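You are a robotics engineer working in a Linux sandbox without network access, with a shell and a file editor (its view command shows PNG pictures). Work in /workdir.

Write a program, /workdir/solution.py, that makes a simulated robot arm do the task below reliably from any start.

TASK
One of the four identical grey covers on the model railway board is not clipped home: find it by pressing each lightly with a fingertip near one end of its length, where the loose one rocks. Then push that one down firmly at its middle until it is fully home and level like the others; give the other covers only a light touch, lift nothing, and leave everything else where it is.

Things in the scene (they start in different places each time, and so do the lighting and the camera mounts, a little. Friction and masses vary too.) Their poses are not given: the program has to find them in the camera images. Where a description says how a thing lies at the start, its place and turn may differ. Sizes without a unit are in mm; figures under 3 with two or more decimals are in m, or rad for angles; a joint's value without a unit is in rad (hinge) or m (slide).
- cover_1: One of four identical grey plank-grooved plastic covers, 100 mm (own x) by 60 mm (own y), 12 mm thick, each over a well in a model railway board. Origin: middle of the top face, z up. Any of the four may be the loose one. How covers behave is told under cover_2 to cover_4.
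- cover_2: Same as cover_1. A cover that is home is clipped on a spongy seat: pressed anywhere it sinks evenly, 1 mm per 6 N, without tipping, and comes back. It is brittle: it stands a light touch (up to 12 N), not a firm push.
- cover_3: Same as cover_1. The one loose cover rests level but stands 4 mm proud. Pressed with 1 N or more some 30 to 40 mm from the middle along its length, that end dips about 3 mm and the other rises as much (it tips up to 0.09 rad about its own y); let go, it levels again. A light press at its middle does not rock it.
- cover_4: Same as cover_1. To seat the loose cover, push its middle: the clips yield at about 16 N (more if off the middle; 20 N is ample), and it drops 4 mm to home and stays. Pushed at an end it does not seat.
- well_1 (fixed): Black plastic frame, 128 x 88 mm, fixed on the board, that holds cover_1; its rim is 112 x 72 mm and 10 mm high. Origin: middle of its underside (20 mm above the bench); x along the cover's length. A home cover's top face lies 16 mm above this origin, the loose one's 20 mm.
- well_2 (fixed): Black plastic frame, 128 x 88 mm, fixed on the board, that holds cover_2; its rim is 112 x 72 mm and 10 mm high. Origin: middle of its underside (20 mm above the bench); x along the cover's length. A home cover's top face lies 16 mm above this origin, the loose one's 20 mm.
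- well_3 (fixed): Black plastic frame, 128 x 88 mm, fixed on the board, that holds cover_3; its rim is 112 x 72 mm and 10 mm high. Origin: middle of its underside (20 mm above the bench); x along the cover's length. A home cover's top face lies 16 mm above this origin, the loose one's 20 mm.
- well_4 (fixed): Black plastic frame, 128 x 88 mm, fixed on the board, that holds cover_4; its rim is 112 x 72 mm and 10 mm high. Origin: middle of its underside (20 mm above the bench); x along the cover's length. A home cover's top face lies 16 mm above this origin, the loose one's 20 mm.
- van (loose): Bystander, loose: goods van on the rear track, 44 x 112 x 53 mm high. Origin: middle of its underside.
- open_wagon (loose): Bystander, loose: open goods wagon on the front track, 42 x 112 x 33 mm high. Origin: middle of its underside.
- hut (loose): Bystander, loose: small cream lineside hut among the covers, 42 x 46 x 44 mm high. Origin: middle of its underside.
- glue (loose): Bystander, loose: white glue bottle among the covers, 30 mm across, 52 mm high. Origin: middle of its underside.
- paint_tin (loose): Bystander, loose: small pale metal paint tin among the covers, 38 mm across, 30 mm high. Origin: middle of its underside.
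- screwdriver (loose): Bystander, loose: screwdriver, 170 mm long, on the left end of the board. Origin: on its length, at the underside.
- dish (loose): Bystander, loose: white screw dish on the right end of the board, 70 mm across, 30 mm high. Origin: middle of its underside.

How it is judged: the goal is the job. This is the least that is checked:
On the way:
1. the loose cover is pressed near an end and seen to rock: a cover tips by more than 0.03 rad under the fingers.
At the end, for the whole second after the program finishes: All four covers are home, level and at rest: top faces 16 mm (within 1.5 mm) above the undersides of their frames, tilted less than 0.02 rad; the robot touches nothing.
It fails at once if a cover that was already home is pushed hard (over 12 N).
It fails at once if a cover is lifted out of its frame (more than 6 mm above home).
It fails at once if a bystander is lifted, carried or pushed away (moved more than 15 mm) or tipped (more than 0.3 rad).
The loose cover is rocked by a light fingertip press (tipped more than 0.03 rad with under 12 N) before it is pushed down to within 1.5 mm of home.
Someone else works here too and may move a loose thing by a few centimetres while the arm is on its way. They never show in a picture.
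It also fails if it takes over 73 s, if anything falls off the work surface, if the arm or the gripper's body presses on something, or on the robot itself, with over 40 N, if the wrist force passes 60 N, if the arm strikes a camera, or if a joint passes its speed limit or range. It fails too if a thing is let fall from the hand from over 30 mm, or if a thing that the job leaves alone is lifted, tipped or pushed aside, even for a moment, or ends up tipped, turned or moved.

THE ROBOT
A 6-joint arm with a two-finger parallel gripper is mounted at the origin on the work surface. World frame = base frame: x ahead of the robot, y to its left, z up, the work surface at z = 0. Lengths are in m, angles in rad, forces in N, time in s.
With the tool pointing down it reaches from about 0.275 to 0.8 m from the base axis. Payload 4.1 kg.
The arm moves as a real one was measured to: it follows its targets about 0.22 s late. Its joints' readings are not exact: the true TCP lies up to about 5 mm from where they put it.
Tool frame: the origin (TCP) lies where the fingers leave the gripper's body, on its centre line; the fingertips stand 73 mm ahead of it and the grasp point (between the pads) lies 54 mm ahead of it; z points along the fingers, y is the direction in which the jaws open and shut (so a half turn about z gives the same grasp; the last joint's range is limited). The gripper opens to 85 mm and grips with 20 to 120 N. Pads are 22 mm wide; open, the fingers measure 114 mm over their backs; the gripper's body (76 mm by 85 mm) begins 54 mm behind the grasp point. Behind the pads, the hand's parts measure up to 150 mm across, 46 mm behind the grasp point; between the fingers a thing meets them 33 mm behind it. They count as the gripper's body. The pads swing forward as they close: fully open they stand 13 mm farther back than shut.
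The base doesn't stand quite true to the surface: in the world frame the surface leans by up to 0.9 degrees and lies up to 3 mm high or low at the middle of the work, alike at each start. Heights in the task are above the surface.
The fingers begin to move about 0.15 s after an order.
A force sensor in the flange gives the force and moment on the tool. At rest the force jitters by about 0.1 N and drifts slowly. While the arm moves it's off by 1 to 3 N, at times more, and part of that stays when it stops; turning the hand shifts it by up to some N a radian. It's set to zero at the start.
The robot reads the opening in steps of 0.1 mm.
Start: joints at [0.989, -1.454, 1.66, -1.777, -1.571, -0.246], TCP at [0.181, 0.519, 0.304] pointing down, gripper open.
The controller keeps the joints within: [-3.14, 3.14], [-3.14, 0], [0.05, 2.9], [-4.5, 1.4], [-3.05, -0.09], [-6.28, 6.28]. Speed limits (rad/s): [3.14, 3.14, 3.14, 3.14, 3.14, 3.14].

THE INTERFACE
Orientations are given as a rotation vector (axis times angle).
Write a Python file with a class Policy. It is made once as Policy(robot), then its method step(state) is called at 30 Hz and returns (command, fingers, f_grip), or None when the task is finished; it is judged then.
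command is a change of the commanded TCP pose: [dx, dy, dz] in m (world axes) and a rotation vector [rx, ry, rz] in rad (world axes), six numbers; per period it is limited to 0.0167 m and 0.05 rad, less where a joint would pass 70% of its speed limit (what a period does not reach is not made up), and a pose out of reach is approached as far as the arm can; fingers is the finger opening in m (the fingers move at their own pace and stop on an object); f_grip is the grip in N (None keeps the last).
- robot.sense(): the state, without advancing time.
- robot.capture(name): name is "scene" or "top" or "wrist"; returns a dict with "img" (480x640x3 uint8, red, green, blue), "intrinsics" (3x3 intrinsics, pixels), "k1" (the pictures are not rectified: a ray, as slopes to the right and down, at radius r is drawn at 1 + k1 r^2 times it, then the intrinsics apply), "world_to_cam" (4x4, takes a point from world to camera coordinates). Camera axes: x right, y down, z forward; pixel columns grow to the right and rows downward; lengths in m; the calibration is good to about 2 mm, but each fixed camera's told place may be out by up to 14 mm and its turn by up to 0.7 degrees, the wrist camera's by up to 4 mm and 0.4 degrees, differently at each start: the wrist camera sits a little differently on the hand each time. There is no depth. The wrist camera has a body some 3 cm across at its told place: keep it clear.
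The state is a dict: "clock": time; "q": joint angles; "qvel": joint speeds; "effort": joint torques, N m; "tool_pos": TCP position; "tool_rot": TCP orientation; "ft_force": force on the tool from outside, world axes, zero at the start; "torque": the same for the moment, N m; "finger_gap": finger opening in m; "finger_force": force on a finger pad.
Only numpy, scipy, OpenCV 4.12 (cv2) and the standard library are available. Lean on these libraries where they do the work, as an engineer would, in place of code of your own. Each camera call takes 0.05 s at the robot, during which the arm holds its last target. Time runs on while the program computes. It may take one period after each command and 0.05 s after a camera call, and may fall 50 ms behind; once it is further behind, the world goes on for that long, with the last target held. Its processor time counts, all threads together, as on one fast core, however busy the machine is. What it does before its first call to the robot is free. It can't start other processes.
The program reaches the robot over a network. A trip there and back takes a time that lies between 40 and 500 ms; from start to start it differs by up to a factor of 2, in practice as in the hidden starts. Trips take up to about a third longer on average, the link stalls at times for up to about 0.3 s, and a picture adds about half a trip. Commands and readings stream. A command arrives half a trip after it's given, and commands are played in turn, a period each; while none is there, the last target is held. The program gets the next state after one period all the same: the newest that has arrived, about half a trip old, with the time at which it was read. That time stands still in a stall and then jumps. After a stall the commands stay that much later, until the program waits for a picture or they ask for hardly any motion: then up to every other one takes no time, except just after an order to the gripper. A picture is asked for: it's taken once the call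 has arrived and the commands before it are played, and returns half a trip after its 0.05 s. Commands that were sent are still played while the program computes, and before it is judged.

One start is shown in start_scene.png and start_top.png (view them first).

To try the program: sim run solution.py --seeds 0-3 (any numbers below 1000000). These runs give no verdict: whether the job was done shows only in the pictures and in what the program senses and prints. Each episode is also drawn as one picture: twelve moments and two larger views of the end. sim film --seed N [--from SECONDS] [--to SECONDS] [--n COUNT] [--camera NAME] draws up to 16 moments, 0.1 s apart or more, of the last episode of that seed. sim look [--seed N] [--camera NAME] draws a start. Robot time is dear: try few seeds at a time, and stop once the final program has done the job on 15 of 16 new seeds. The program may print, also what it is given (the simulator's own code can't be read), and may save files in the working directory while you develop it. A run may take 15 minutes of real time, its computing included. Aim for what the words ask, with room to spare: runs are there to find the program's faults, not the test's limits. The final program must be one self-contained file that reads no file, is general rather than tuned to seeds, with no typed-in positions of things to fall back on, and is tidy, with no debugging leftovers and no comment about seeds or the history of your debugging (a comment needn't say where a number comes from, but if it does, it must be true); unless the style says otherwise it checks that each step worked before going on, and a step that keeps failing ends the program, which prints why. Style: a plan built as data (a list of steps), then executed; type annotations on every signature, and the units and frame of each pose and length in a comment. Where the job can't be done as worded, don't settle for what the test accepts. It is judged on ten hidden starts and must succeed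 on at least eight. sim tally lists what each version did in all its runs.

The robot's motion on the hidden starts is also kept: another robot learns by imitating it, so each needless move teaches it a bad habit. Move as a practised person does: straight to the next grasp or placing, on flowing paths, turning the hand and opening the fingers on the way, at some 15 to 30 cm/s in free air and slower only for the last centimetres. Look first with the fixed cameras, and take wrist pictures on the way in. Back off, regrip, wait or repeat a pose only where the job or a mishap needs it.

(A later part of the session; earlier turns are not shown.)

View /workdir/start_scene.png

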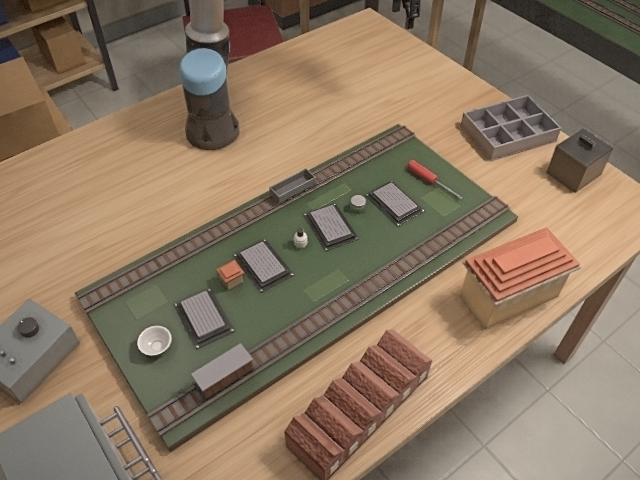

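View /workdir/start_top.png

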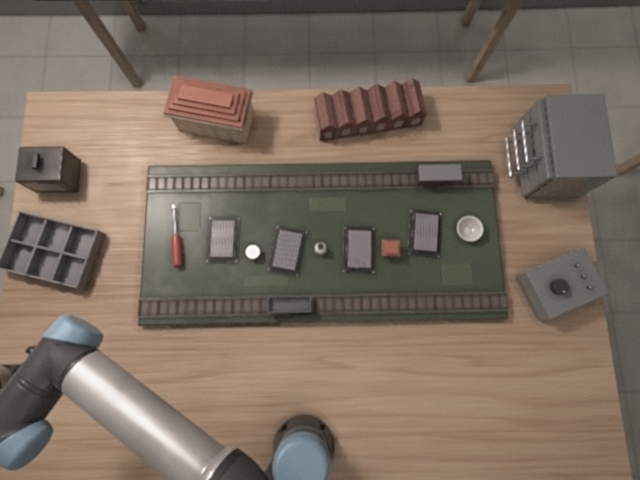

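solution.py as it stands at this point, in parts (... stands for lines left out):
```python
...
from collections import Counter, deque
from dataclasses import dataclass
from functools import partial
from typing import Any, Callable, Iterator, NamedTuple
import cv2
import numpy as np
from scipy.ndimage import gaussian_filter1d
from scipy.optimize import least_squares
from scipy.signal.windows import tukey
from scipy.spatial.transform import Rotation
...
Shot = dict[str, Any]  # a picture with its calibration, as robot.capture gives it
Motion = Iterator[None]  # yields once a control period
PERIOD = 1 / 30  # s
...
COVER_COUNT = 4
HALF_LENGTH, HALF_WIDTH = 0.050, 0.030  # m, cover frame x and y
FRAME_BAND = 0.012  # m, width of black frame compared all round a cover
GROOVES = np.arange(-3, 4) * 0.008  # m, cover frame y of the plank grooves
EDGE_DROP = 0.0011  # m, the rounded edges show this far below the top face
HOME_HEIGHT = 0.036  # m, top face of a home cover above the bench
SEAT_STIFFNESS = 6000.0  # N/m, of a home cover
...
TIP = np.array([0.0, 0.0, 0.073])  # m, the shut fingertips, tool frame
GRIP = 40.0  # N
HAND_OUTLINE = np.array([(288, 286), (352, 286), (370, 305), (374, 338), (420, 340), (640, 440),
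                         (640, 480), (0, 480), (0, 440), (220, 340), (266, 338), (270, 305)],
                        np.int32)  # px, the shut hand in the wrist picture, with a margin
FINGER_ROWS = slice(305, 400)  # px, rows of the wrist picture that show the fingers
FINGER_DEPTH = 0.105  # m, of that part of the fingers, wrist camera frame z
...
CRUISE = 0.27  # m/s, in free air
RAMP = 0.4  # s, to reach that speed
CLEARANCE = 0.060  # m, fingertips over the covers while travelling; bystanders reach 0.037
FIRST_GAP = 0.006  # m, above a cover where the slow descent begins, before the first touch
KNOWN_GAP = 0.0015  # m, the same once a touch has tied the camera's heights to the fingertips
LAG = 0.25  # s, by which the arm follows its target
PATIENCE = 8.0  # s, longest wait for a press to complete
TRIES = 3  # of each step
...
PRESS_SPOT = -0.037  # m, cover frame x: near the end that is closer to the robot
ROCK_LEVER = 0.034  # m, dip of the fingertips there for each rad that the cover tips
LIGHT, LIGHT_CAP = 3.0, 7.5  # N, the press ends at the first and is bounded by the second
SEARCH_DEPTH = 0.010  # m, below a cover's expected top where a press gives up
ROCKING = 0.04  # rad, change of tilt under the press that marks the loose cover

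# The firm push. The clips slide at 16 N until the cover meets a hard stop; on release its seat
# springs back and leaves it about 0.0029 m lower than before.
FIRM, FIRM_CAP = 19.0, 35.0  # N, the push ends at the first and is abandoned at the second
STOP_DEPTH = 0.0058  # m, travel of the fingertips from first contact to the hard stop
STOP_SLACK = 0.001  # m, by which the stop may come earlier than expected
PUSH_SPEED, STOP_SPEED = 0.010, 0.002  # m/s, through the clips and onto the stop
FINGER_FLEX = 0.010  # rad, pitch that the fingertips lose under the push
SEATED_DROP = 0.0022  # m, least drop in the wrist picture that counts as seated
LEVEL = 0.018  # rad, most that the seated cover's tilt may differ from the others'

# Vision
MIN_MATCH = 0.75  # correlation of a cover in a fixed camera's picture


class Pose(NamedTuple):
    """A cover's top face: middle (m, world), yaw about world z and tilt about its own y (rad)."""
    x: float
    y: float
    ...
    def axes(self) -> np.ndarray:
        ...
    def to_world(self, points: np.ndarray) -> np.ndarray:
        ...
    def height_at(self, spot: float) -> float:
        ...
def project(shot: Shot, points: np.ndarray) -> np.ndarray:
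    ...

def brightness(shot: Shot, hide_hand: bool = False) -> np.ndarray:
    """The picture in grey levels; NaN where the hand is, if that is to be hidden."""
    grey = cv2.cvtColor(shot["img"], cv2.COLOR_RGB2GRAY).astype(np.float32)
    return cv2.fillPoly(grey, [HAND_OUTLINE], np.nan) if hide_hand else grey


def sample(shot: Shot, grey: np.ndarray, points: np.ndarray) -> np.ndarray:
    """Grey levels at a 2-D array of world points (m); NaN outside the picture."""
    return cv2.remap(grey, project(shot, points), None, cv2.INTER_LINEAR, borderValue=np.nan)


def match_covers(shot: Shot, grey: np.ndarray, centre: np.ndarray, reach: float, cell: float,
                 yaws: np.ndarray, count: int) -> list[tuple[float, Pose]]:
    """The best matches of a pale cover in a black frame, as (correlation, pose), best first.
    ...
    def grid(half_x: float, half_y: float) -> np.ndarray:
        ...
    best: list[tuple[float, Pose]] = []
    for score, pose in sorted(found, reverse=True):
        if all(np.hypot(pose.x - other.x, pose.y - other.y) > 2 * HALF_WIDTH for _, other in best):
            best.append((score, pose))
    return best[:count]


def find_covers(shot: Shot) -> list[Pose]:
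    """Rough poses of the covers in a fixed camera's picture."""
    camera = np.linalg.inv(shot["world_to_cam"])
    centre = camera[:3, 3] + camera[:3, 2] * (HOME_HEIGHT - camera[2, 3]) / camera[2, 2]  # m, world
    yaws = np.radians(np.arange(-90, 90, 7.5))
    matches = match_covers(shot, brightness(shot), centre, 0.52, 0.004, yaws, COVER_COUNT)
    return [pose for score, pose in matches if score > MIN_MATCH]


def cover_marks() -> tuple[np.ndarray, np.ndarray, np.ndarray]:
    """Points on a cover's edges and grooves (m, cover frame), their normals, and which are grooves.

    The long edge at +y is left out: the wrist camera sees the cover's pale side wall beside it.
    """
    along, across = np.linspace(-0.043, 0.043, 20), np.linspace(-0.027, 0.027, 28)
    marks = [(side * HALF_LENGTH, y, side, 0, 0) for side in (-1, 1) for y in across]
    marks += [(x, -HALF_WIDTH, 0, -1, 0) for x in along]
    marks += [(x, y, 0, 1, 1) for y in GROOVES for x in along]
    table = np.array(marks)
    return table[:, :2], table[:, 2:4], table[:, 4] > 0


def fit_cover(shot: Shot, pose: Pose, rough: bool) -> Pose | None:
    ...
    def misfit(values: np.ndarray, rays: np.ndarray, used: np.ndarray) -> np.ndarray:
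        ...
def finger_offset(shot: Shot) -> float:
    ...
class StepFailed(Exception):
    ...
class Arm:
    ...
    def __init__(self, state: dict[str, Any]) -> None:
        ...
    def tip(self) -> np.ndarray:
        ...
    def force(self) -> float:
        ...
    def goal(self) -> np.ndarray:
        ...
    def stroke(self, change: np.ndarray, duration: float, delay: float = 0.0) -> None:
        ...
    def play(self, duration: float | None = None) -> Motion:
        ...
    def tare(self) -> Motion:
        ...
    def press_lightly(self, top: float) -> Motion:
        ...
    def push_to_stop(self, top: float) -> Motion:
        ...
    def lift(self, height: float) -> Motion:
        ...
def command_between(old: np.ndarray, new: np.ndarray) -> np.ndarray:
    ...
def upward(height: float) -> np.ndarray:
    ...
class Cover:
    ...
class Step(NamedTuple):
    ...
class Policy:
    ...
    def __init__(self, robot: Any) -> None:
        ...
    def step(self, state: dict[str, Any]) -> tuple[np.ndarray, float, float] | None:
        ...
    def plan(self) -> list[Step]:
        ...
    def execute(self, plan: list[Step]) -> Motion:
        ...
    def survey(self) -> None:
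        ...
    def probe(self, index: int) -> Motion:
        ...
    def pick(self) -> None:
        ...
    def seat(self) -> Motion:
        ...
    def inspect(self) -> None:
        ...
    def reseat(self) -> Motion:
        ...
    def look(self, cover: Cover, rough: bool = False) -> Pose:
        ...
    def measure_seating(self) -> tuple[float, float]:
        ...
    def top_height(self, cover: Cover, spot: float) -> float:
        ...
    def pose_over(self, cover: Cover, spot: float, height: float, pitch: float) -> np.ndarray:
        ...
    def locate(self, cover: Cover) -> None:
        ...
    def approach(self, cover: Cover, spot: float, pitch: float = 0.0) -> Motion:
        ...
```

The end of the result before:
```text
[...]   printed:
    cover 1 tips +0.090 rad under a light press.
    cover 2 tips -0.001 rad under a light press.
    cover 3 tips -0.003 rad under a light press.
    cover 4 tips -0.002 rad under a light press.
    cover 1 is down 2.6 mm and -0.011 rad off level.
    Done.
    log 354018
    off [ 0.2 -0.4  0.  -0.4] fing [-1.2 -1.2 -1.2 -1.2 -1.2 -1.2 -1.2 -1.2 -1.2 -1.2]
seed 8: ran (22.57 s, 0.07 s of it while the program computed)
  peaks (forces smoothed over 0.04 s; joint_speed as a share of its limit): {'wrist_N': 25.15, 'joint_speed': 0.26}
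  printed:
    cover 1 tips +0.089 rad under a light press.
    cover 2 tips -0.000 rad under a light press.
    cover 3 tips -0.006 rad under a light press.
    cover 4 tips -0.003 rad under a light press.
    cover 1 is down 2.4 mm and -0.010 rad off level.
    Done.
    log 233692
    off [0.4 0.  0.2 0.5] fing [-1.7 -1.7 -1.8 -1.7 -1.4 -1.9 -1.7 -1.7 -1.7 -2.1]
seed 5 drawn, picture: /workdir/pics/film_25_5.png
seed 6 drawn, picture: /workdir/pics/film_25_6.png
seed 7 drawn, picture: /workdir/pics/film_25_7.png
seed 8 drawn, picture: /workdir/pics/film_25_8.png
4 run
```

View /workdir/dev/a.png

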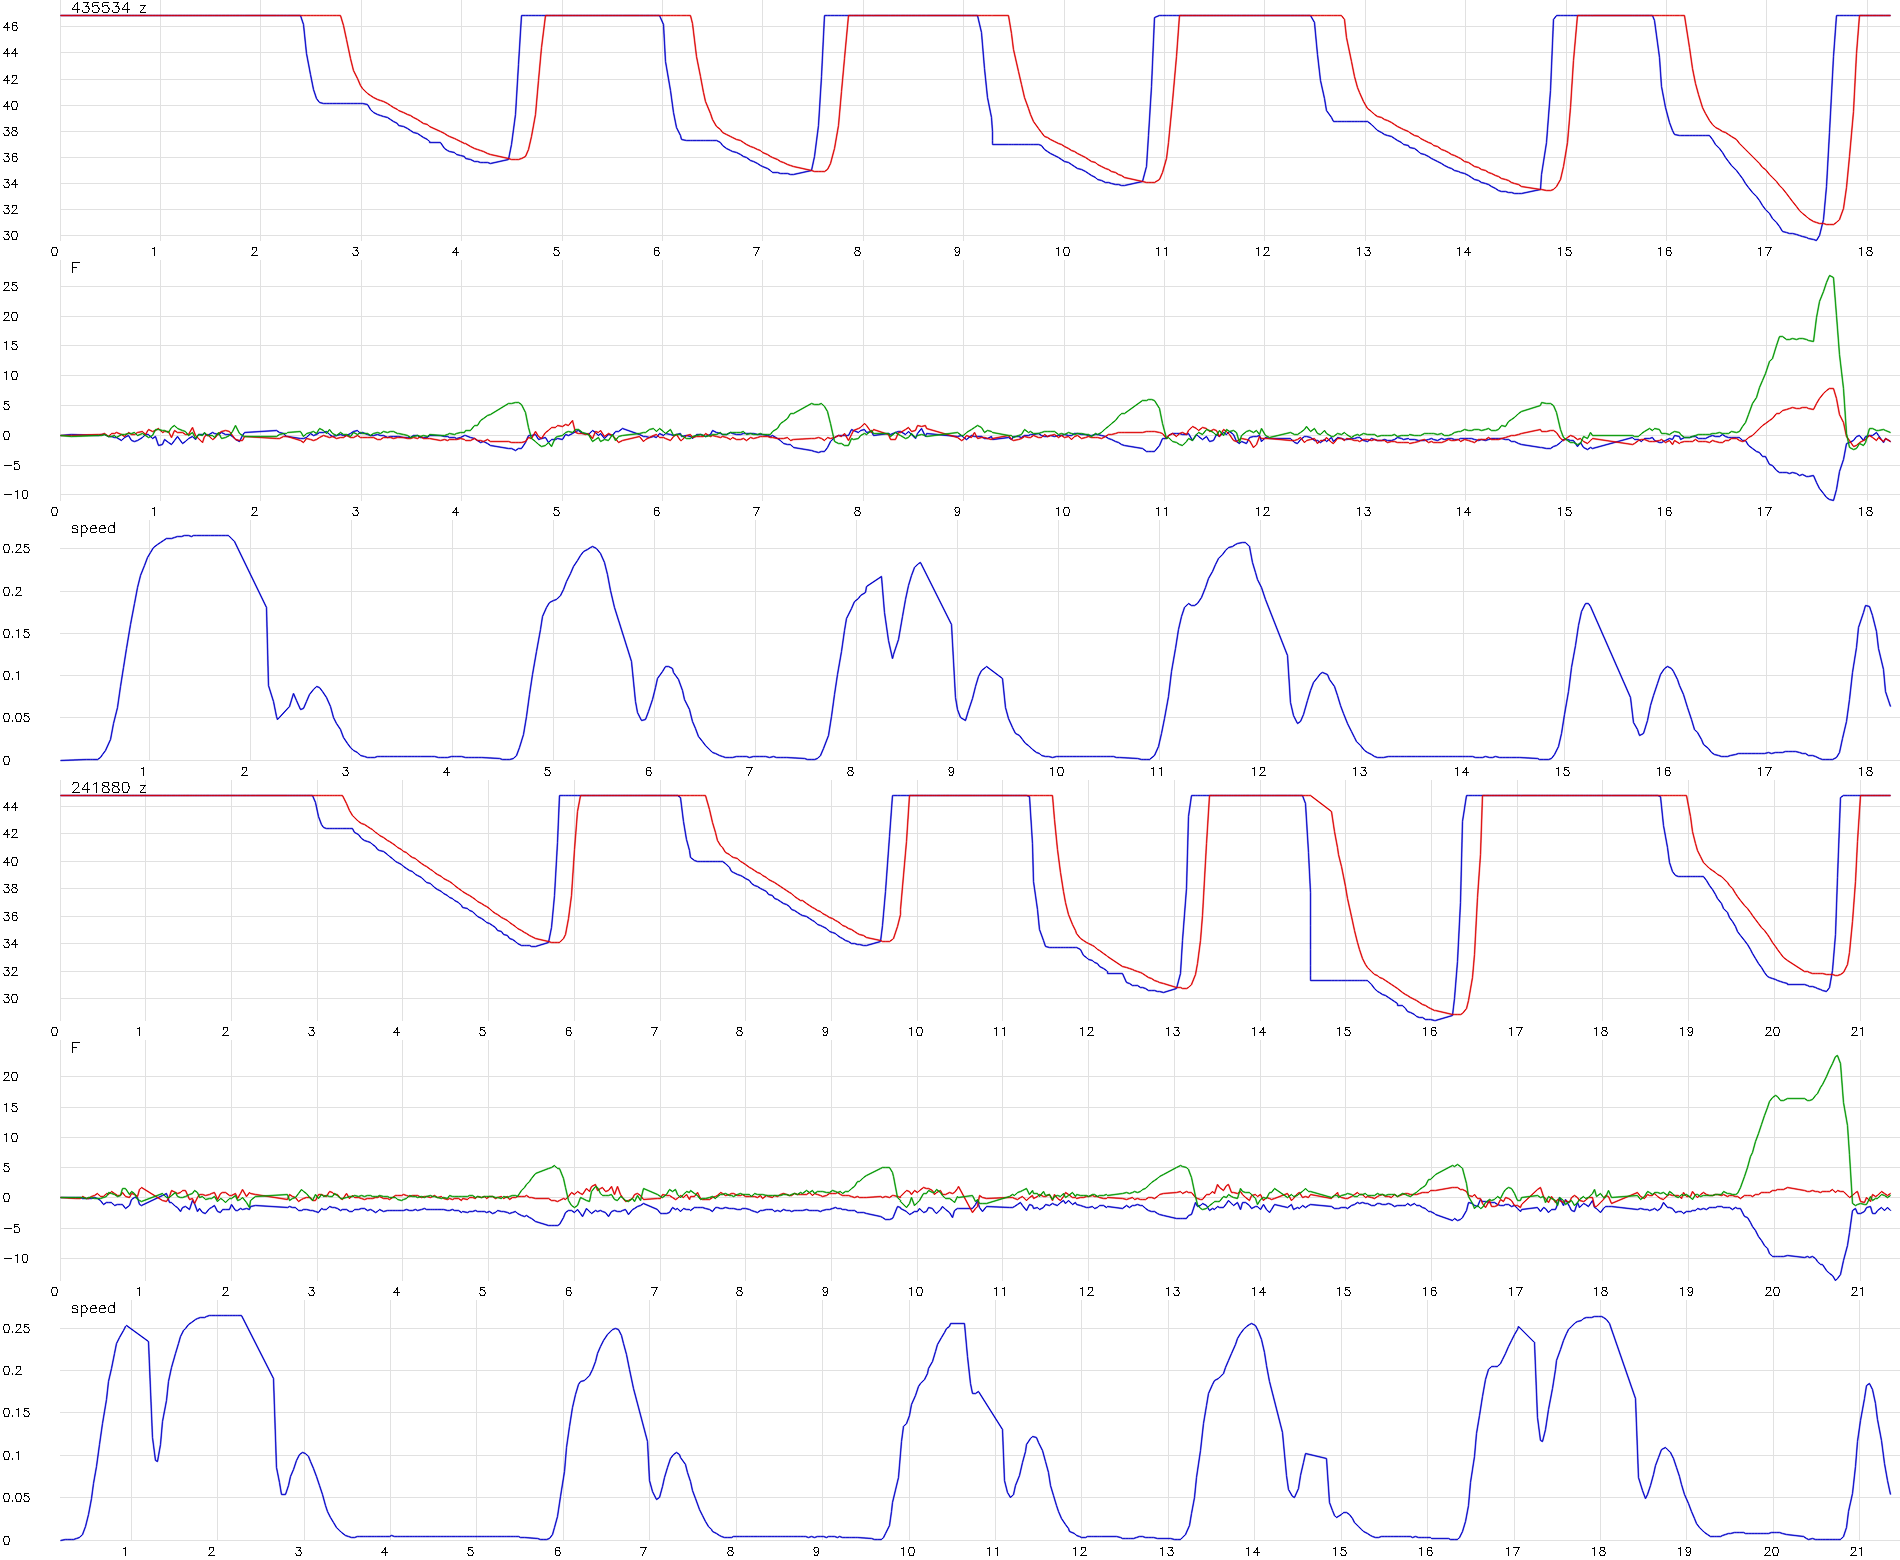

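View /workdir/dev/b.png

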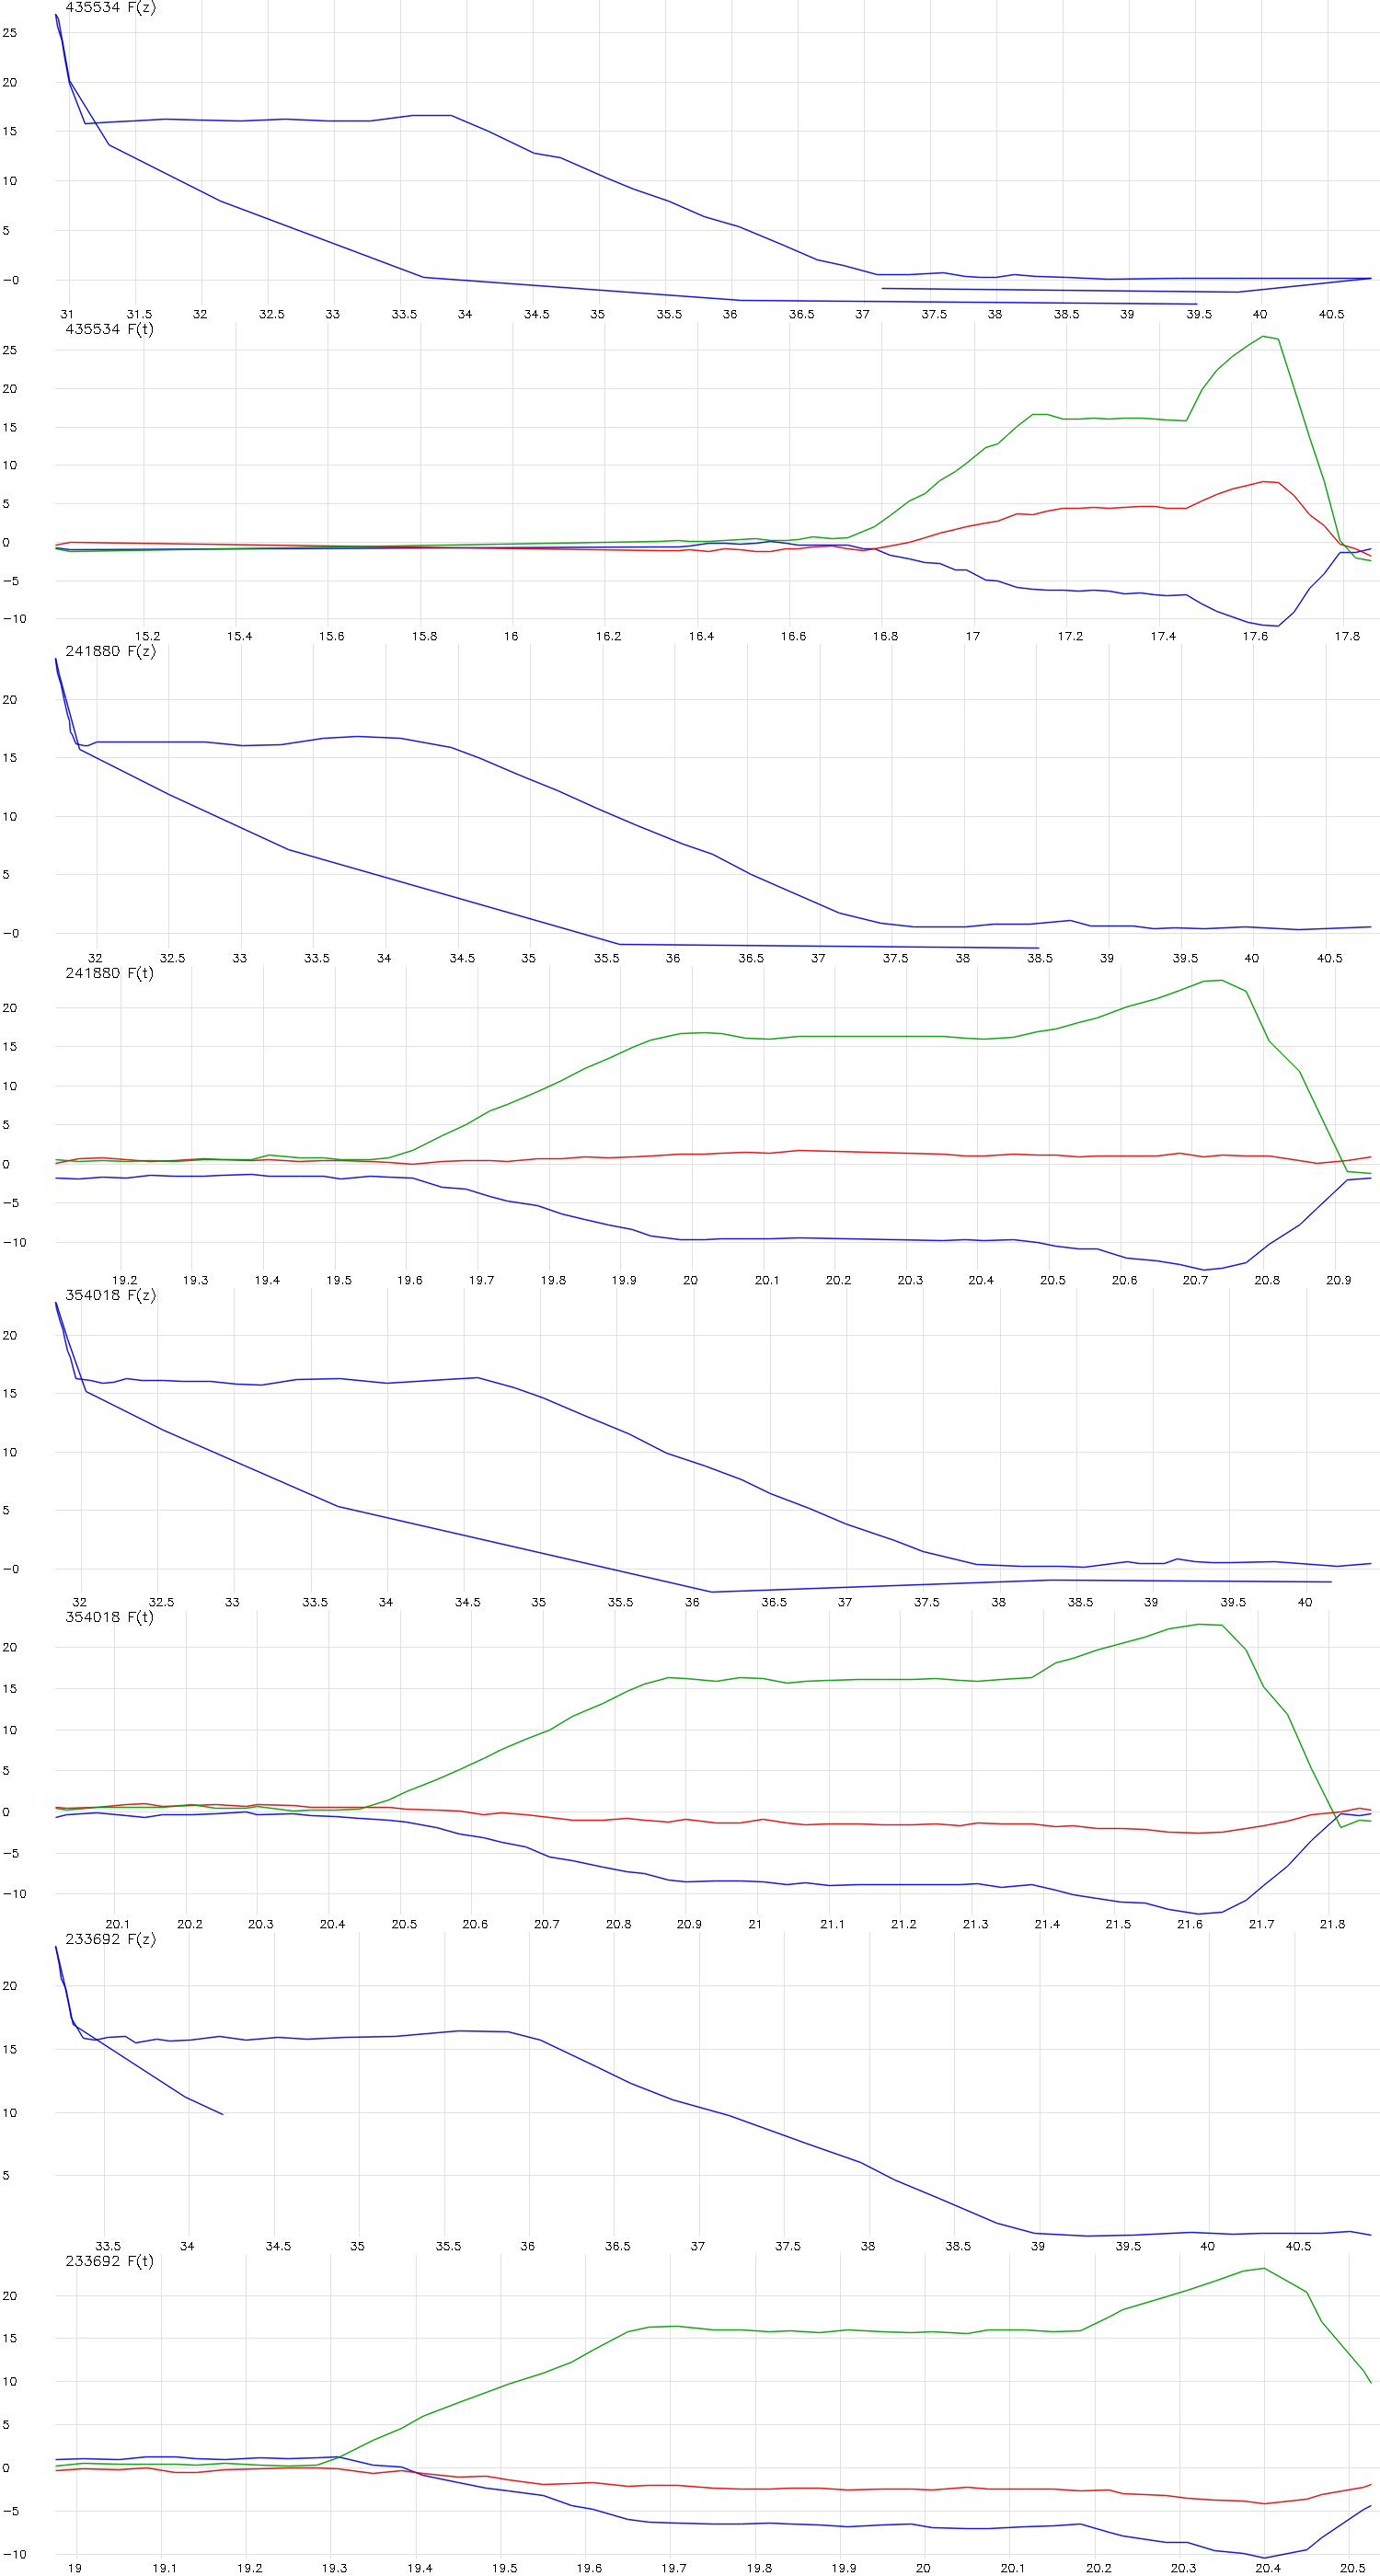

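```bash
cd /workdir; cat > dev/t7.py <<'E'
import sys,pickle,numpy as np,glob
np.set_printoptions(precision=2,suppress=True)
A=[];B=[];Q=[]
tags=sys.argv[1:]
for k,tag in enumerate(tags):
    L,sh=pickle.load(open(f'/workdir/dev/L_{tag}.pkl','rb')); F=L[:,9]-L[:,13]
    low=L[:,6]<.047; e=np.flatnonzero(np.diff(np.r_[0,low,0])).reshape(-1,2)
    def line(a,b,lo,hi):
        p=a+np.argmax(F[a:b]); i=np.arange(a,p+1)
        if hi>10: i=i[i<a+np.argmax(F[a:b]>hi)]
        i=i[(F[i]>lo)&(F[i]<hi)&(L[i,6]<L[p,6]+(.0012 if hi<10 else .01))]
        return np.mean(L[i,6]*1e3+F[i]/5.3), L[p,4:6]
    a,b=e[4]; z0,xy=line(a,b,2,13)
    pr=[line(a_,b_,1.5,9) for a_,b_ in e[:4]]
    j=np.argmin([np.linalg.norm(p[1]-xy) for p in pr])
    for i,(z,p) in enumerate(pr):
        if i!=j: A.append(np.r_[p,np.eye(len(tags))[k]]); B.append(z)
    i=a+np.argmax(F[a:b]>18); pl=np.median(F[a:i][F[a:i]>14.5])
    zs=L[i,6]*1e3+(F[i]-pl)/57
    Q.append((tag,k,xy,z0,zs,pl,pr[j]))
A=np.array(A);B=np.array(B);c=np.linalg.lstsq(A,B,rcond=None)[0]
print('plane',c,'res',np.std(A@c-B))
for tag,k,xy,z0,zs,pl,pj in Q:
    h=c[:2]@xy+c[2+k]
    print(tag,'proud %.2f stop %.2f plateau %.1f  final %.2f  end-press %.2f'%(z0-h,zs-h,pl,zs+pl/5.3-h,pj[0]-c[:2]@pj[1]-c[2+k]))
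E
python3 dev/t7.py 353821 873650 435534 241880 354018 233692
```

View /workdir/pics/film_25_8.png

```text
plane [-21.57   7.92  44.5   44.43  43.89  44.28  44.36  44.28] res 0.15845191087565869
353821 proud 4.13 stop -1.73 plateau 16.1  final 1.30  end-press 1.02
873650 proud 3.61 stop -1.96 plateau 15.4  final 0.95  end-press 0.69
435534 proud 4.46 stop -1.47 plateau 16.0  final 1.55  end-press 1.28
241880 proud 4.21 stop -1.36 plateau 16.0  final 1.66  end-press 1.19
354018 proud 4.15 stop -1.59 plateau 15.9  final 1.41  end-press 1.12
233692 proud 3.84 stop -1.78 plateau 15.7  final 1.17  end-press 0.82
```

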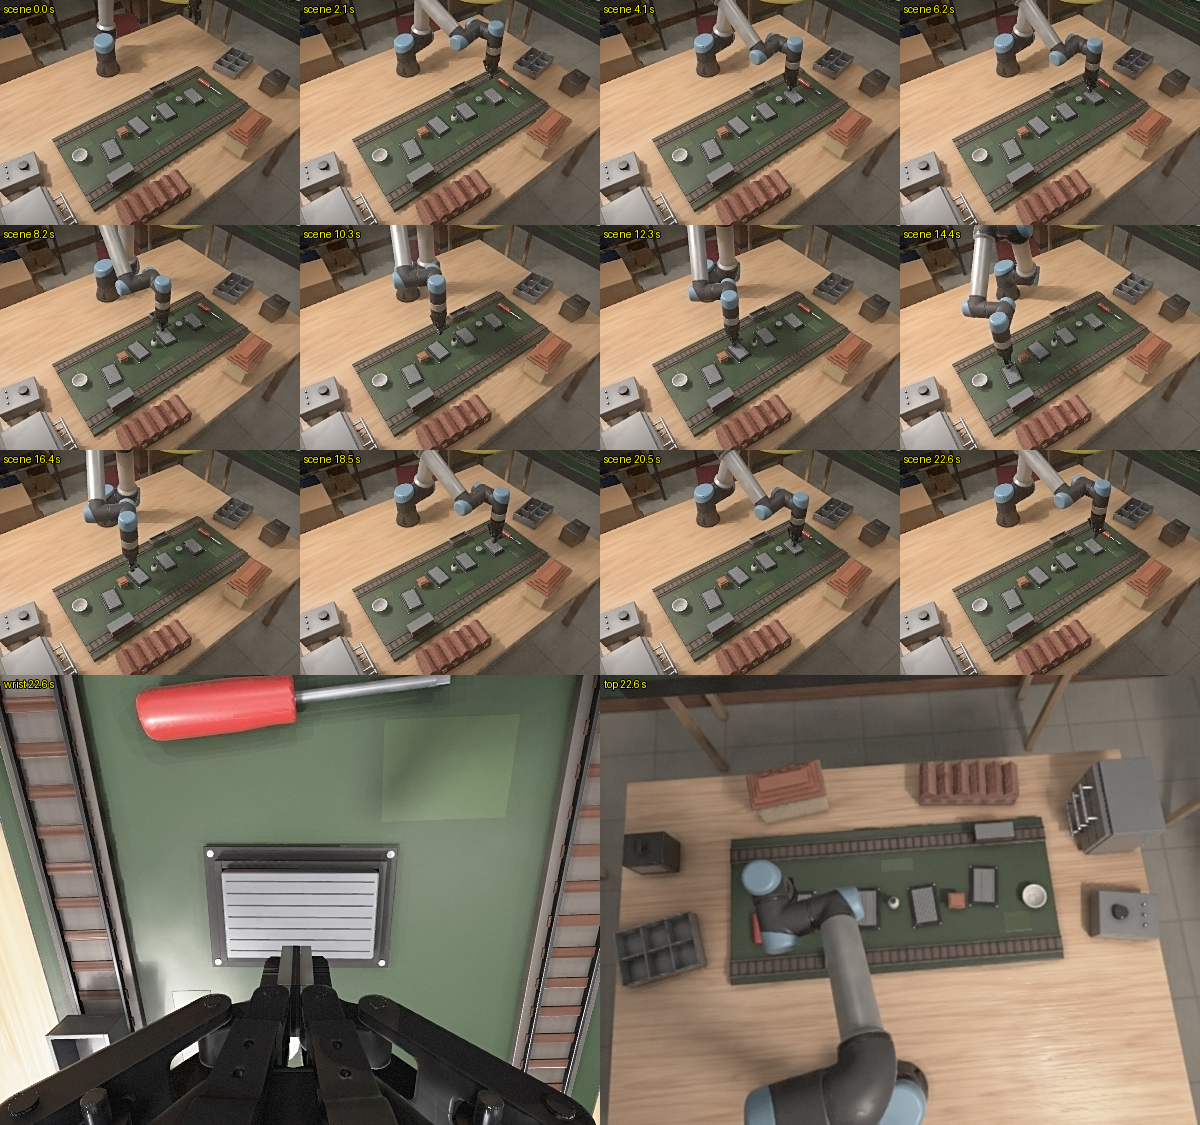

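```bash
cd /workdir; cat > dev/t8.py <<'E'
import sys,pickle,numpy as np
for tag in sys.argv[1:]:
    L,sh=pickle.load(open(f'/workdir/dev/L_{tag}.pkl','rb')); F=L[:,9]; z=L[:,6]*1e3; t=L[:,0]
    _,u=np.unique(t,return_index=True); F,z,t=F[u],z[u],t[u]
    up=np.flatnonzero((F[1:]>10)&(F[:-1]<=10))
    print(tag)
    for i in up:
        a=i
        while F[a]>2: a-=1
        b=i
        while F[b]<14: b+=1
        f0=np.mean(F[max(a-8,0):a-2]); s=slice(a+1,b)
        k=np.polyfit(F[s]-f0,z[s],1)
        e=b
        while e<len(F)-1 and F[e]>12: e+=1
        print('  t %.1f z(8N) %.2f k %.2f v %.1f  peak %.1f zmin %.2f hold %.1f'%(t[i],np.polyval(k,8),-1/k[0],(z[a]-z[b])/(t[b]-t[a]),F[b:e].max(),z[b:e].min(),t[e]-t[b]))
E
python3 dev/t8.py 353821 873650 535332 435534 241880 354018 233692
```

```text
353821
  t 20.8 z(8N) 36.06 k 5.28 v 7.2  peak 20.3 zmin 31.70 hold 7.6
  t 31.2 z(8N) 33.18 k 5.13 v 5.8  peak 21.4 zmin 31.67 hold 7.1
  t 41.0 z(8N) 33.19 k 5.17 v 7.5  peak 21.2 zmin 31.67 hold 7.3
873650
  t 19.9 z(8N) 36.86 k 5.31 v 7.7  peak 21.7 zmin 32.65 hold 7.6
  t 30.1 z(8N) 34.27 k 5.18 v 7.9  peak 21.4 zmin 32.65 hold 7.4
  t 40.0 z(8N) 34.13 k 4.91 v 7.8  peak 22.0 zmin 32.64 hold 7.4
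535332
  t 12.2 z(8N) 36.46 k 5.76 v 41.2  peak 26.9 zmin 32.25 hold 0.8
  t 16.7 z(8N) 33.74 k 5.05 v 2.7  peak 33.5 zmin 31.89 hold 1.0
  t 21.7 z(8N) 33.72 k 5.14 v 2.9  peak 31.8 zmin 31.84 hold 1.1
  t 25.9 z(8N) 33.85 k 5.53 v 2.7  peak 49.5 zmin 31.90 hold 1.3
435534
  t 17.0 z(8N) 35.43 k 5.12 v 8.0  peak 26.9 zmin 30.89 hold 0.7
241880
  t 19.8 z(8N) 35.84 k 5.31 v 8.0  peak 23.6 zmin 31.71 hold 0.9
354018
  t 20.7 z(8N) 36.14 k 5.31 v 7.4  peak 22.9 zmin 31.83 hold 0.9
233692
  t 19.5 z(8N) 37.41 k 5.00 v 7.9  peak 23.2 zmin 33.21 hold 0.9
```

```bash
cd /workdir; cat > dev/t9.py <<'E'
import sys; sys.path.insert(0,'/workdir')
import pickle,numpy as np,cv2
import solution as S
from solution import *
ls=S.least_squares; last={}
def spy(f,p,**k):
    r=ls(f,p,**k); last['r']=r; return r
S.least_squares=spy
ims=[]
for t in sys.argv[1:]:
    sh=pickle.load(open(f'/workdir/dev/L_{t}.pkl','rb'))[1]
    c=sh[0][2]; cam=np.linalg.inv(c["world_to_cam"]); ctr=cam[:3,3]+cam[:3,2]*(.036-cam[2,3])/cam[2,2]
    m=match_covers(c,brightness(c),ctr,.52,.004,np.radians(np.arange(-90,90,7.5)),6)
    G=sorted([p for _,p in m[:4]],key=lambda p:-p.y); out=[]; seen=set()
    for n,_,c in sh[1:]:
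        eye=np.linalg.inv(c['world_to_cam'])[:3,3]
        j=np.argmin([abs(g.y+.07-eye[1]) for g in G]); p=fit_cover(c,G[j],j not in seen)
        if p is None: out.append('NONE'); continue
        if j not in seen: G[j]=p
        seen.add(j); f=last['r'].fun
        out.append('%d%s %.1f/%d (%d %.2f)'%(j+1,'^' if eye[2]>.2 else 'v',p.z*1e3,p.tilt*1e3,len(f),(abs(f)<.0005).mean()))
    print(t,np.round([s for s,_ in m],2),ctr.round(2),'\n  ',' '.join(out))
    ims.append(np.hstack([sh[i][2]['img'][150:420,150:560] for i in (3,4,-2,-1)]))
cv2.imwrite('/workdir/dev/a.png',np.vstack(ims)[...,::-1])
E
python3 dev/t9.py 435534 241880 354018 233692
```

View /workdir/dev/a.png

```text
435534 [0.93 0.91 0.9  0.89 0.68 0.62] [ 0.52 -0.03  0.04] 
   1^ 33.7/11 (189 1.00) 1v 33.6/14 (129 0.98) 2^ 32.6/16 (167 1.00) 2v 32.7/20 (130 0.99) 3^ 32.2/17 (153 0.99) 3v 32.2/23 (129 1.00) 4^ 33.8/20 (155 0.97) 4v 34.4/-58 (126 1.00) 4^ 33.6/17 (180 0.99) 4^ 30.6/9 (181 0.98)
241880 [0.95 0.92 0.92 0.9  0.76 0.64] [ 0.53 -0.04  0.04] 
   1^ 35.8/15 (180 1.00) 1v 36.0/18 (128 1.00) 2^ 39.2/16 (142 1.00) 2v 39.0/-64 (125 1.00) 3^ 33.3/14 (165 1.00) 3v 32.9/14 (128 1.00) 4^ 31.2/14 (153 1.00) 4v 30.9/14 (128 1.00) 2^ 39.5/14 (207 1.00) 2^ 36.8/14 (179 1.00)
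354018 [0.91 0.86 0.85 0.79 0.65 0.62] [ 0.53 -0.01  0.04] 
   1^ 37.6/19 (174 1.00) 1v 37.4/-70 (125 1.00) 2^ 33.7/16 (156 1.00) 2v 33.5/17 (126 1.00) 3^ 31.2/14 (153 1.00) 3v 31.3/17 (128 1.00) 4^ 30.3/16 (131 1.00) 4v 30.3/18 (128 1.00) 1^ 37.6/9 (207 1.00) 1^ 35.0/5 (180 1.00)
233692 [0.93 0.91 0.9  0.89 0.76 0.7 ] [ 0.53 -0.05  0.04] 
   1^ 38.8/14 (185 1.00) 1v 38.5/-74 (124 1.00) 2^ 34.0/13 (158 1.00) 2v 34.0/14 (128 1.00) 3^ 32.6/10 (155 1.00) 3v 32.7/16 (128 1.00) 4^ 29.6/14 (161 1.00) 4v 29.8/18 (128 1.00) 1^ 38.7/1 (205 1.00) 1^ 36.3/3 (180 1.00)
```

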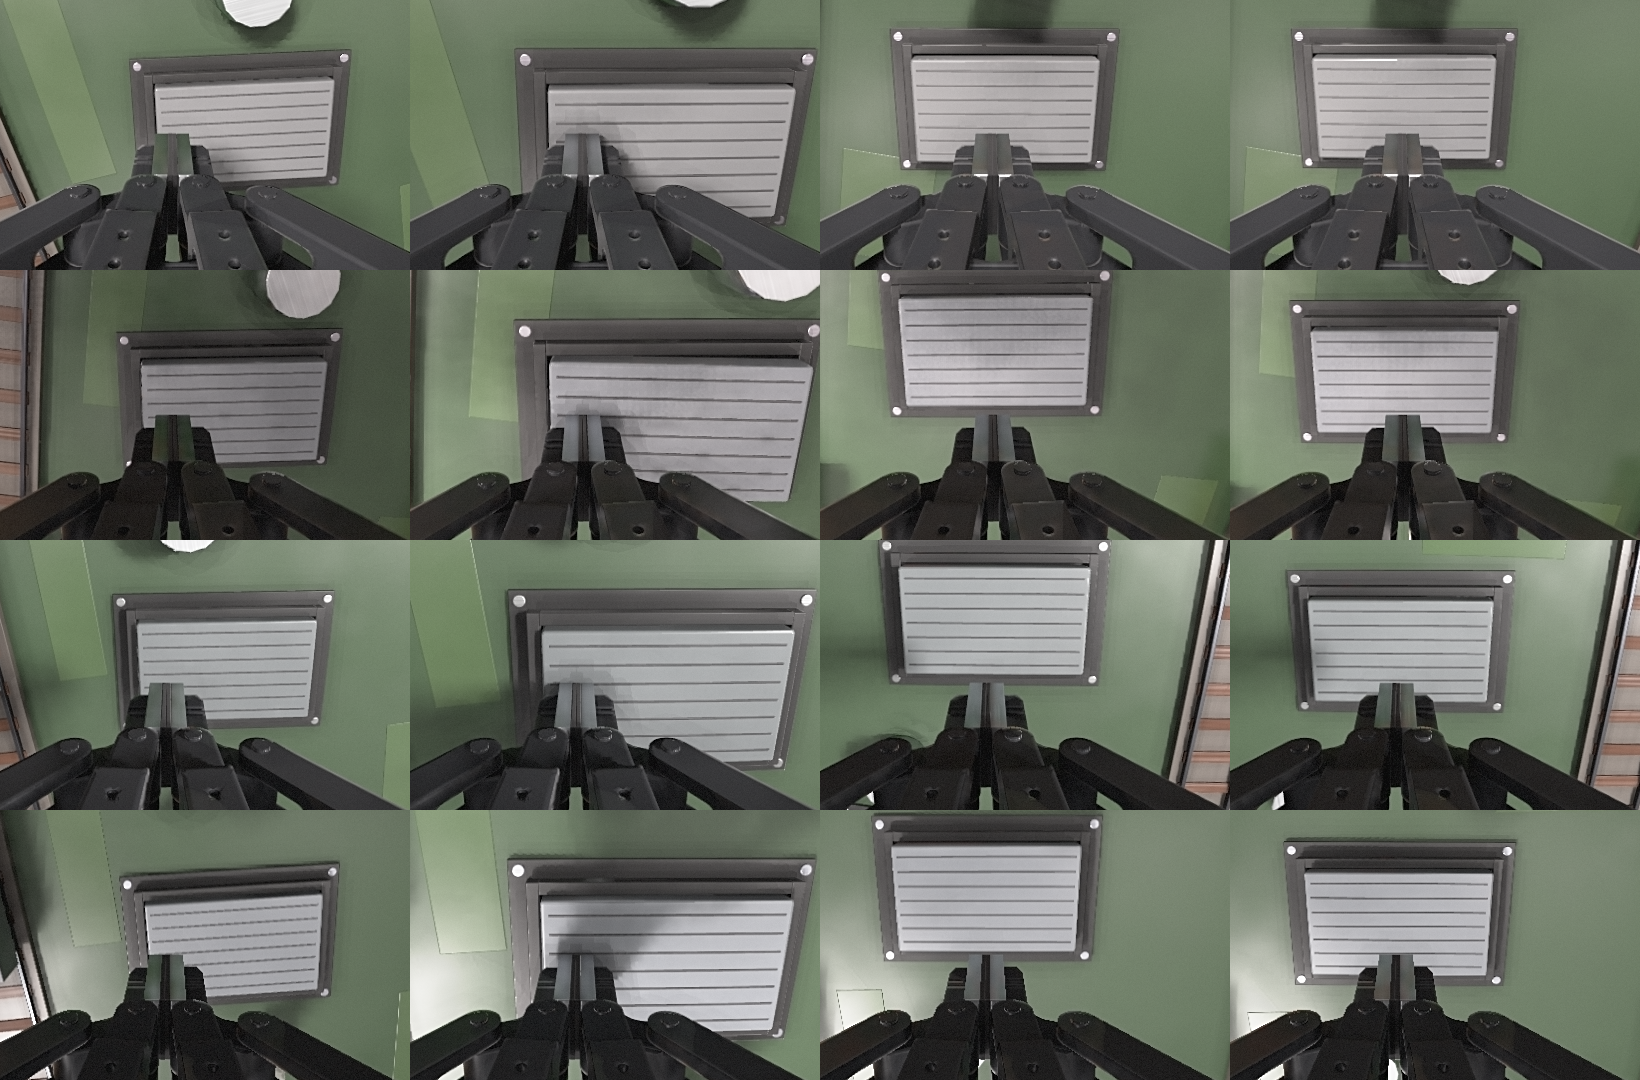

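```bash
cd /workdir; python3 - <<'E'
s=open('solution.py').read()
a=s.index("def find_covers"); b=s.index("def cover_marks")
s=s[:a]+'''def lies_on_board(shot: Shot, pose: Pose) -> bool:
    """Whether most of what surrounds the cover's frame is the board's green."""
    angles = np.linspace(0, 2 * np.pi, 48, endpoint=False)
    ring = np.c_[0.095 * np.cos(angles), 0.075 * np.sin(angles)]  # m, cover frame
    red, green, blue = sample(shot, shot["img"], pose.to_world(ring[None]))[0].T
    return bool(np.mean(green > np.maximum(red, blue)) > 0.5)


def find_covers(shot: Shot) -> list[Pose]:
    """Rough poses of up to four covers in a fixed camera's picture."""
    grey, camera = brightness(shot), np.linalg.inv(shot["world_to_cam"])
    centre = camera[:3, 3] + camera[:3, 2] * (HOME_HEIGHT - camera[2, 3]) / camera[2, 2]  # m, world
    candidates = match_covers(shot, grey, centre, 0.52, 0.004, np.radians(np.arange(-90, 90, 7.5)), 10)
    turns = np.radians(np.arange(-6, 7, 2))
    matches = [match_covers(shot, grey, np.array(pose[:3]), 0.070, 0.002, pose.yaw + turns, 1)[0]
               for _, pose in candidates if lies_on_board(shot, pose)]
    return [pose for score, pose in sorted(matches, reverse=True)[:COVER_COUNT] if score > MIN_MATCH]


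'''+s[b:]
s=s.replace('''def sample(shot: Shot, grey: np.ndarray, points: np.ndarray) -> np.ndarray:
    """Grey levels at a 2-D array of world points (m); NaN outside the picture."""
    return cv2.remap(grey, project(shot, points), None, cv2.INTER_LINEAR, borderValue=np.nan)''','''def sample(shot: Shot, image: np.ndarray, points: np.ndarray) -> np.ndarray:
    """An image's values at a 2-D array of world points (m); grey levels are NaN outside it."""
    return cv2.remap(image, project(shot, points), None, cv2.INTER_LINEAR, borderValue=np.nan)''')
s=s.replace("SEATED_DROP = 0.0022","SEATED_DROP = 0.002").replace("about 0.0029 m lower","about 0.0028 m lower").replace("MIN_MATCH = 0.75","MIN_MATCH = 0.7")
open('solution.py','w').write(s)
E
cat > dev/t10.py <<'E'
import sys; sys.path.insert(0,'/workdir')
import pickle,numpy as np,glob,time
from solution import *
import solution as S
shots=[(f,n,pickle.load(open(f,'rb'))[n]) for f in sorted(glob.glob('dev/g_*')) for n in('top','scene')] if len(sys.argv)<2 else []
shots+=[(f,'top',pickle.load(open(f,'rb'))[1][0][2]) for f in sorted(glob.glob('dev/L_*'))]
mc=S.match_covers; rec=[]
def spy(*a):
    r=mc(*a)
    if a[-1]==1: rec.append(r[0][0])
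    return r
S.match_covers=spy
for f,n,c in shots:
    rec.clear(); t=time.process_time(); o=find_covers(c); t=time.process_time()-t
    angles = np.linspace(0, 2 * np.pi, 48, endpoint=False); ring = np.c_[0.095 * np.cos(angles), 0.075 * np.sin(angles)]
    g=[]
    for p in o:
        r,gg,b=sample(c,c['img'],p.to_world(ring[None]))[0].T; g.append(np.mean(gg>np.maximum(r,b)))
    print(f,n,len(o),np.round(sorted(rec)[::-1],2),np.round(g,2),round(t,2))
E
python3 dev/t10.py
```

```text
dev/g_0.pkl top 4 [0.93 0.93 0.92 0.91 0.8  0.6 ] [0.96 0.9  0.96 0.9 ] 0.27
dev/g_0.pkl scene 3 [0.88 0.81 0.74 0.63 0.57] [0.9  0.88 0.6 ] 0.25
dev/g_1.pkl top 4 [0.95 0.94 0.92 0.91 0.68 0.65] [0.9  0.88 0.96 0.96] 0.25
dev/g_1.pkl scene 1 [0.8  0.67] [0.79] 0.24
dev/g_2.pkl top 4 [0.95 0.94 0.94 0.93 0.64] [0.94 0.9  0.83 1.  ] 0.26
dev/g_2.pkl scene 4 [0.87 0.85 0.85 0.8  0.63] [0.94 1.   0.85 0.71] 0.27
dev/g_3.pkl top 4 [0.92 0.92 0.91 0.83 0.63] [0.9  0.96 0.9  0.69] 0.26
dev/g_3.pkl scene 4 [0.9  0.88 0.88 0.86 0.64 0.64 0.52] [0.92 0.94 0.88 0.96] 0.27
dev/g_4.pkl top 4 [0.92 0.92 0.92 0.87 0.65 0.61] [0.88 0.94 0.88 0.92] 0.17
dev/g_4.pkl scene 4 [0.9  0.88 0.86 0.78 0.64 0.6 ] [0.9  0.85 0.96 0.94] 0.17
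dev/g_5.pkl top 4 [0.94 0.93 0.93 0.92 0.69 0.59] [0.88 0.96 0.9  0.98] 0.22
dev/g_5.pkl scene 3 [0.85 0.85 0.74 0.7  0.59] [0.83 0.92 0.85] 0.16
dev/g_6.pkl top 4 [0.96 0.95 0.95 0.95 0.78] [0.88 0.92 0.94 0.88] 0.17
dev/g_6.pkl scene 4 [0.88 0.85 0.8  0.75 0.64] [0.73 0.9  0.54 0.54] 0.17
dev/g_7.pkl top 4 [0.93 0.9  0.89 0.85] [0.88 0.9  0.94 1.  ] 0.16
dev/g_7.pkl scene 4 [0.91 0.89 0.89 0.83 0.64 0.6 ] [0.88 0.94 0.88 0.98] 0.17
dev/L_233692.pkl top 4 [0.95 0.95 0.93 0.93 0.76 0.7  0.69] [0.88 0.9  0.98 0.94] 0.17
dev/L_241880.pkl top 4 [0.96 0.95 0.95 0.95 0.78] [0.88 0.92 0.94 0.88] 0.17
dev/L_353821.pkl top 4 [0.92 0.92 0.92 0.87 0.65 0.61] [0.88 0.94 0.88 0.92] 0.17
dev/L_354018.pkl top 4 [0.93 0.9  0.89 0.85] [0.88 0.9  0.94 1.  ] 0.16
dev/L_427492.pkl top 4 [0.93 0.93 0.92 0.91 0.8  0.6 ] [0.96 0.9  0.96 0.9 ] 0.25
dev/L_435534.pkl top 4 [0.94 0.93 0.93 0.92 0.69 0.59] [0.88 0.96 0.9  0.98] 0.27
dev/L_535332.pkl top 4 [0.95 0.94 0.94 0.93 0.64] [0.94 0.9  0.83 1.  ] 0.25
dev/L_577880.pkl top 4 [0.95 0.94 0.92 0.91 0.68 0.65] [0.9  0.88 0.96 0.96] 0.26
dev/L_873650.pkl top 4 [0.92 0.92 0.91 0.83 0.63] [0.9  0.96 0.9  0.69] 0.25
```

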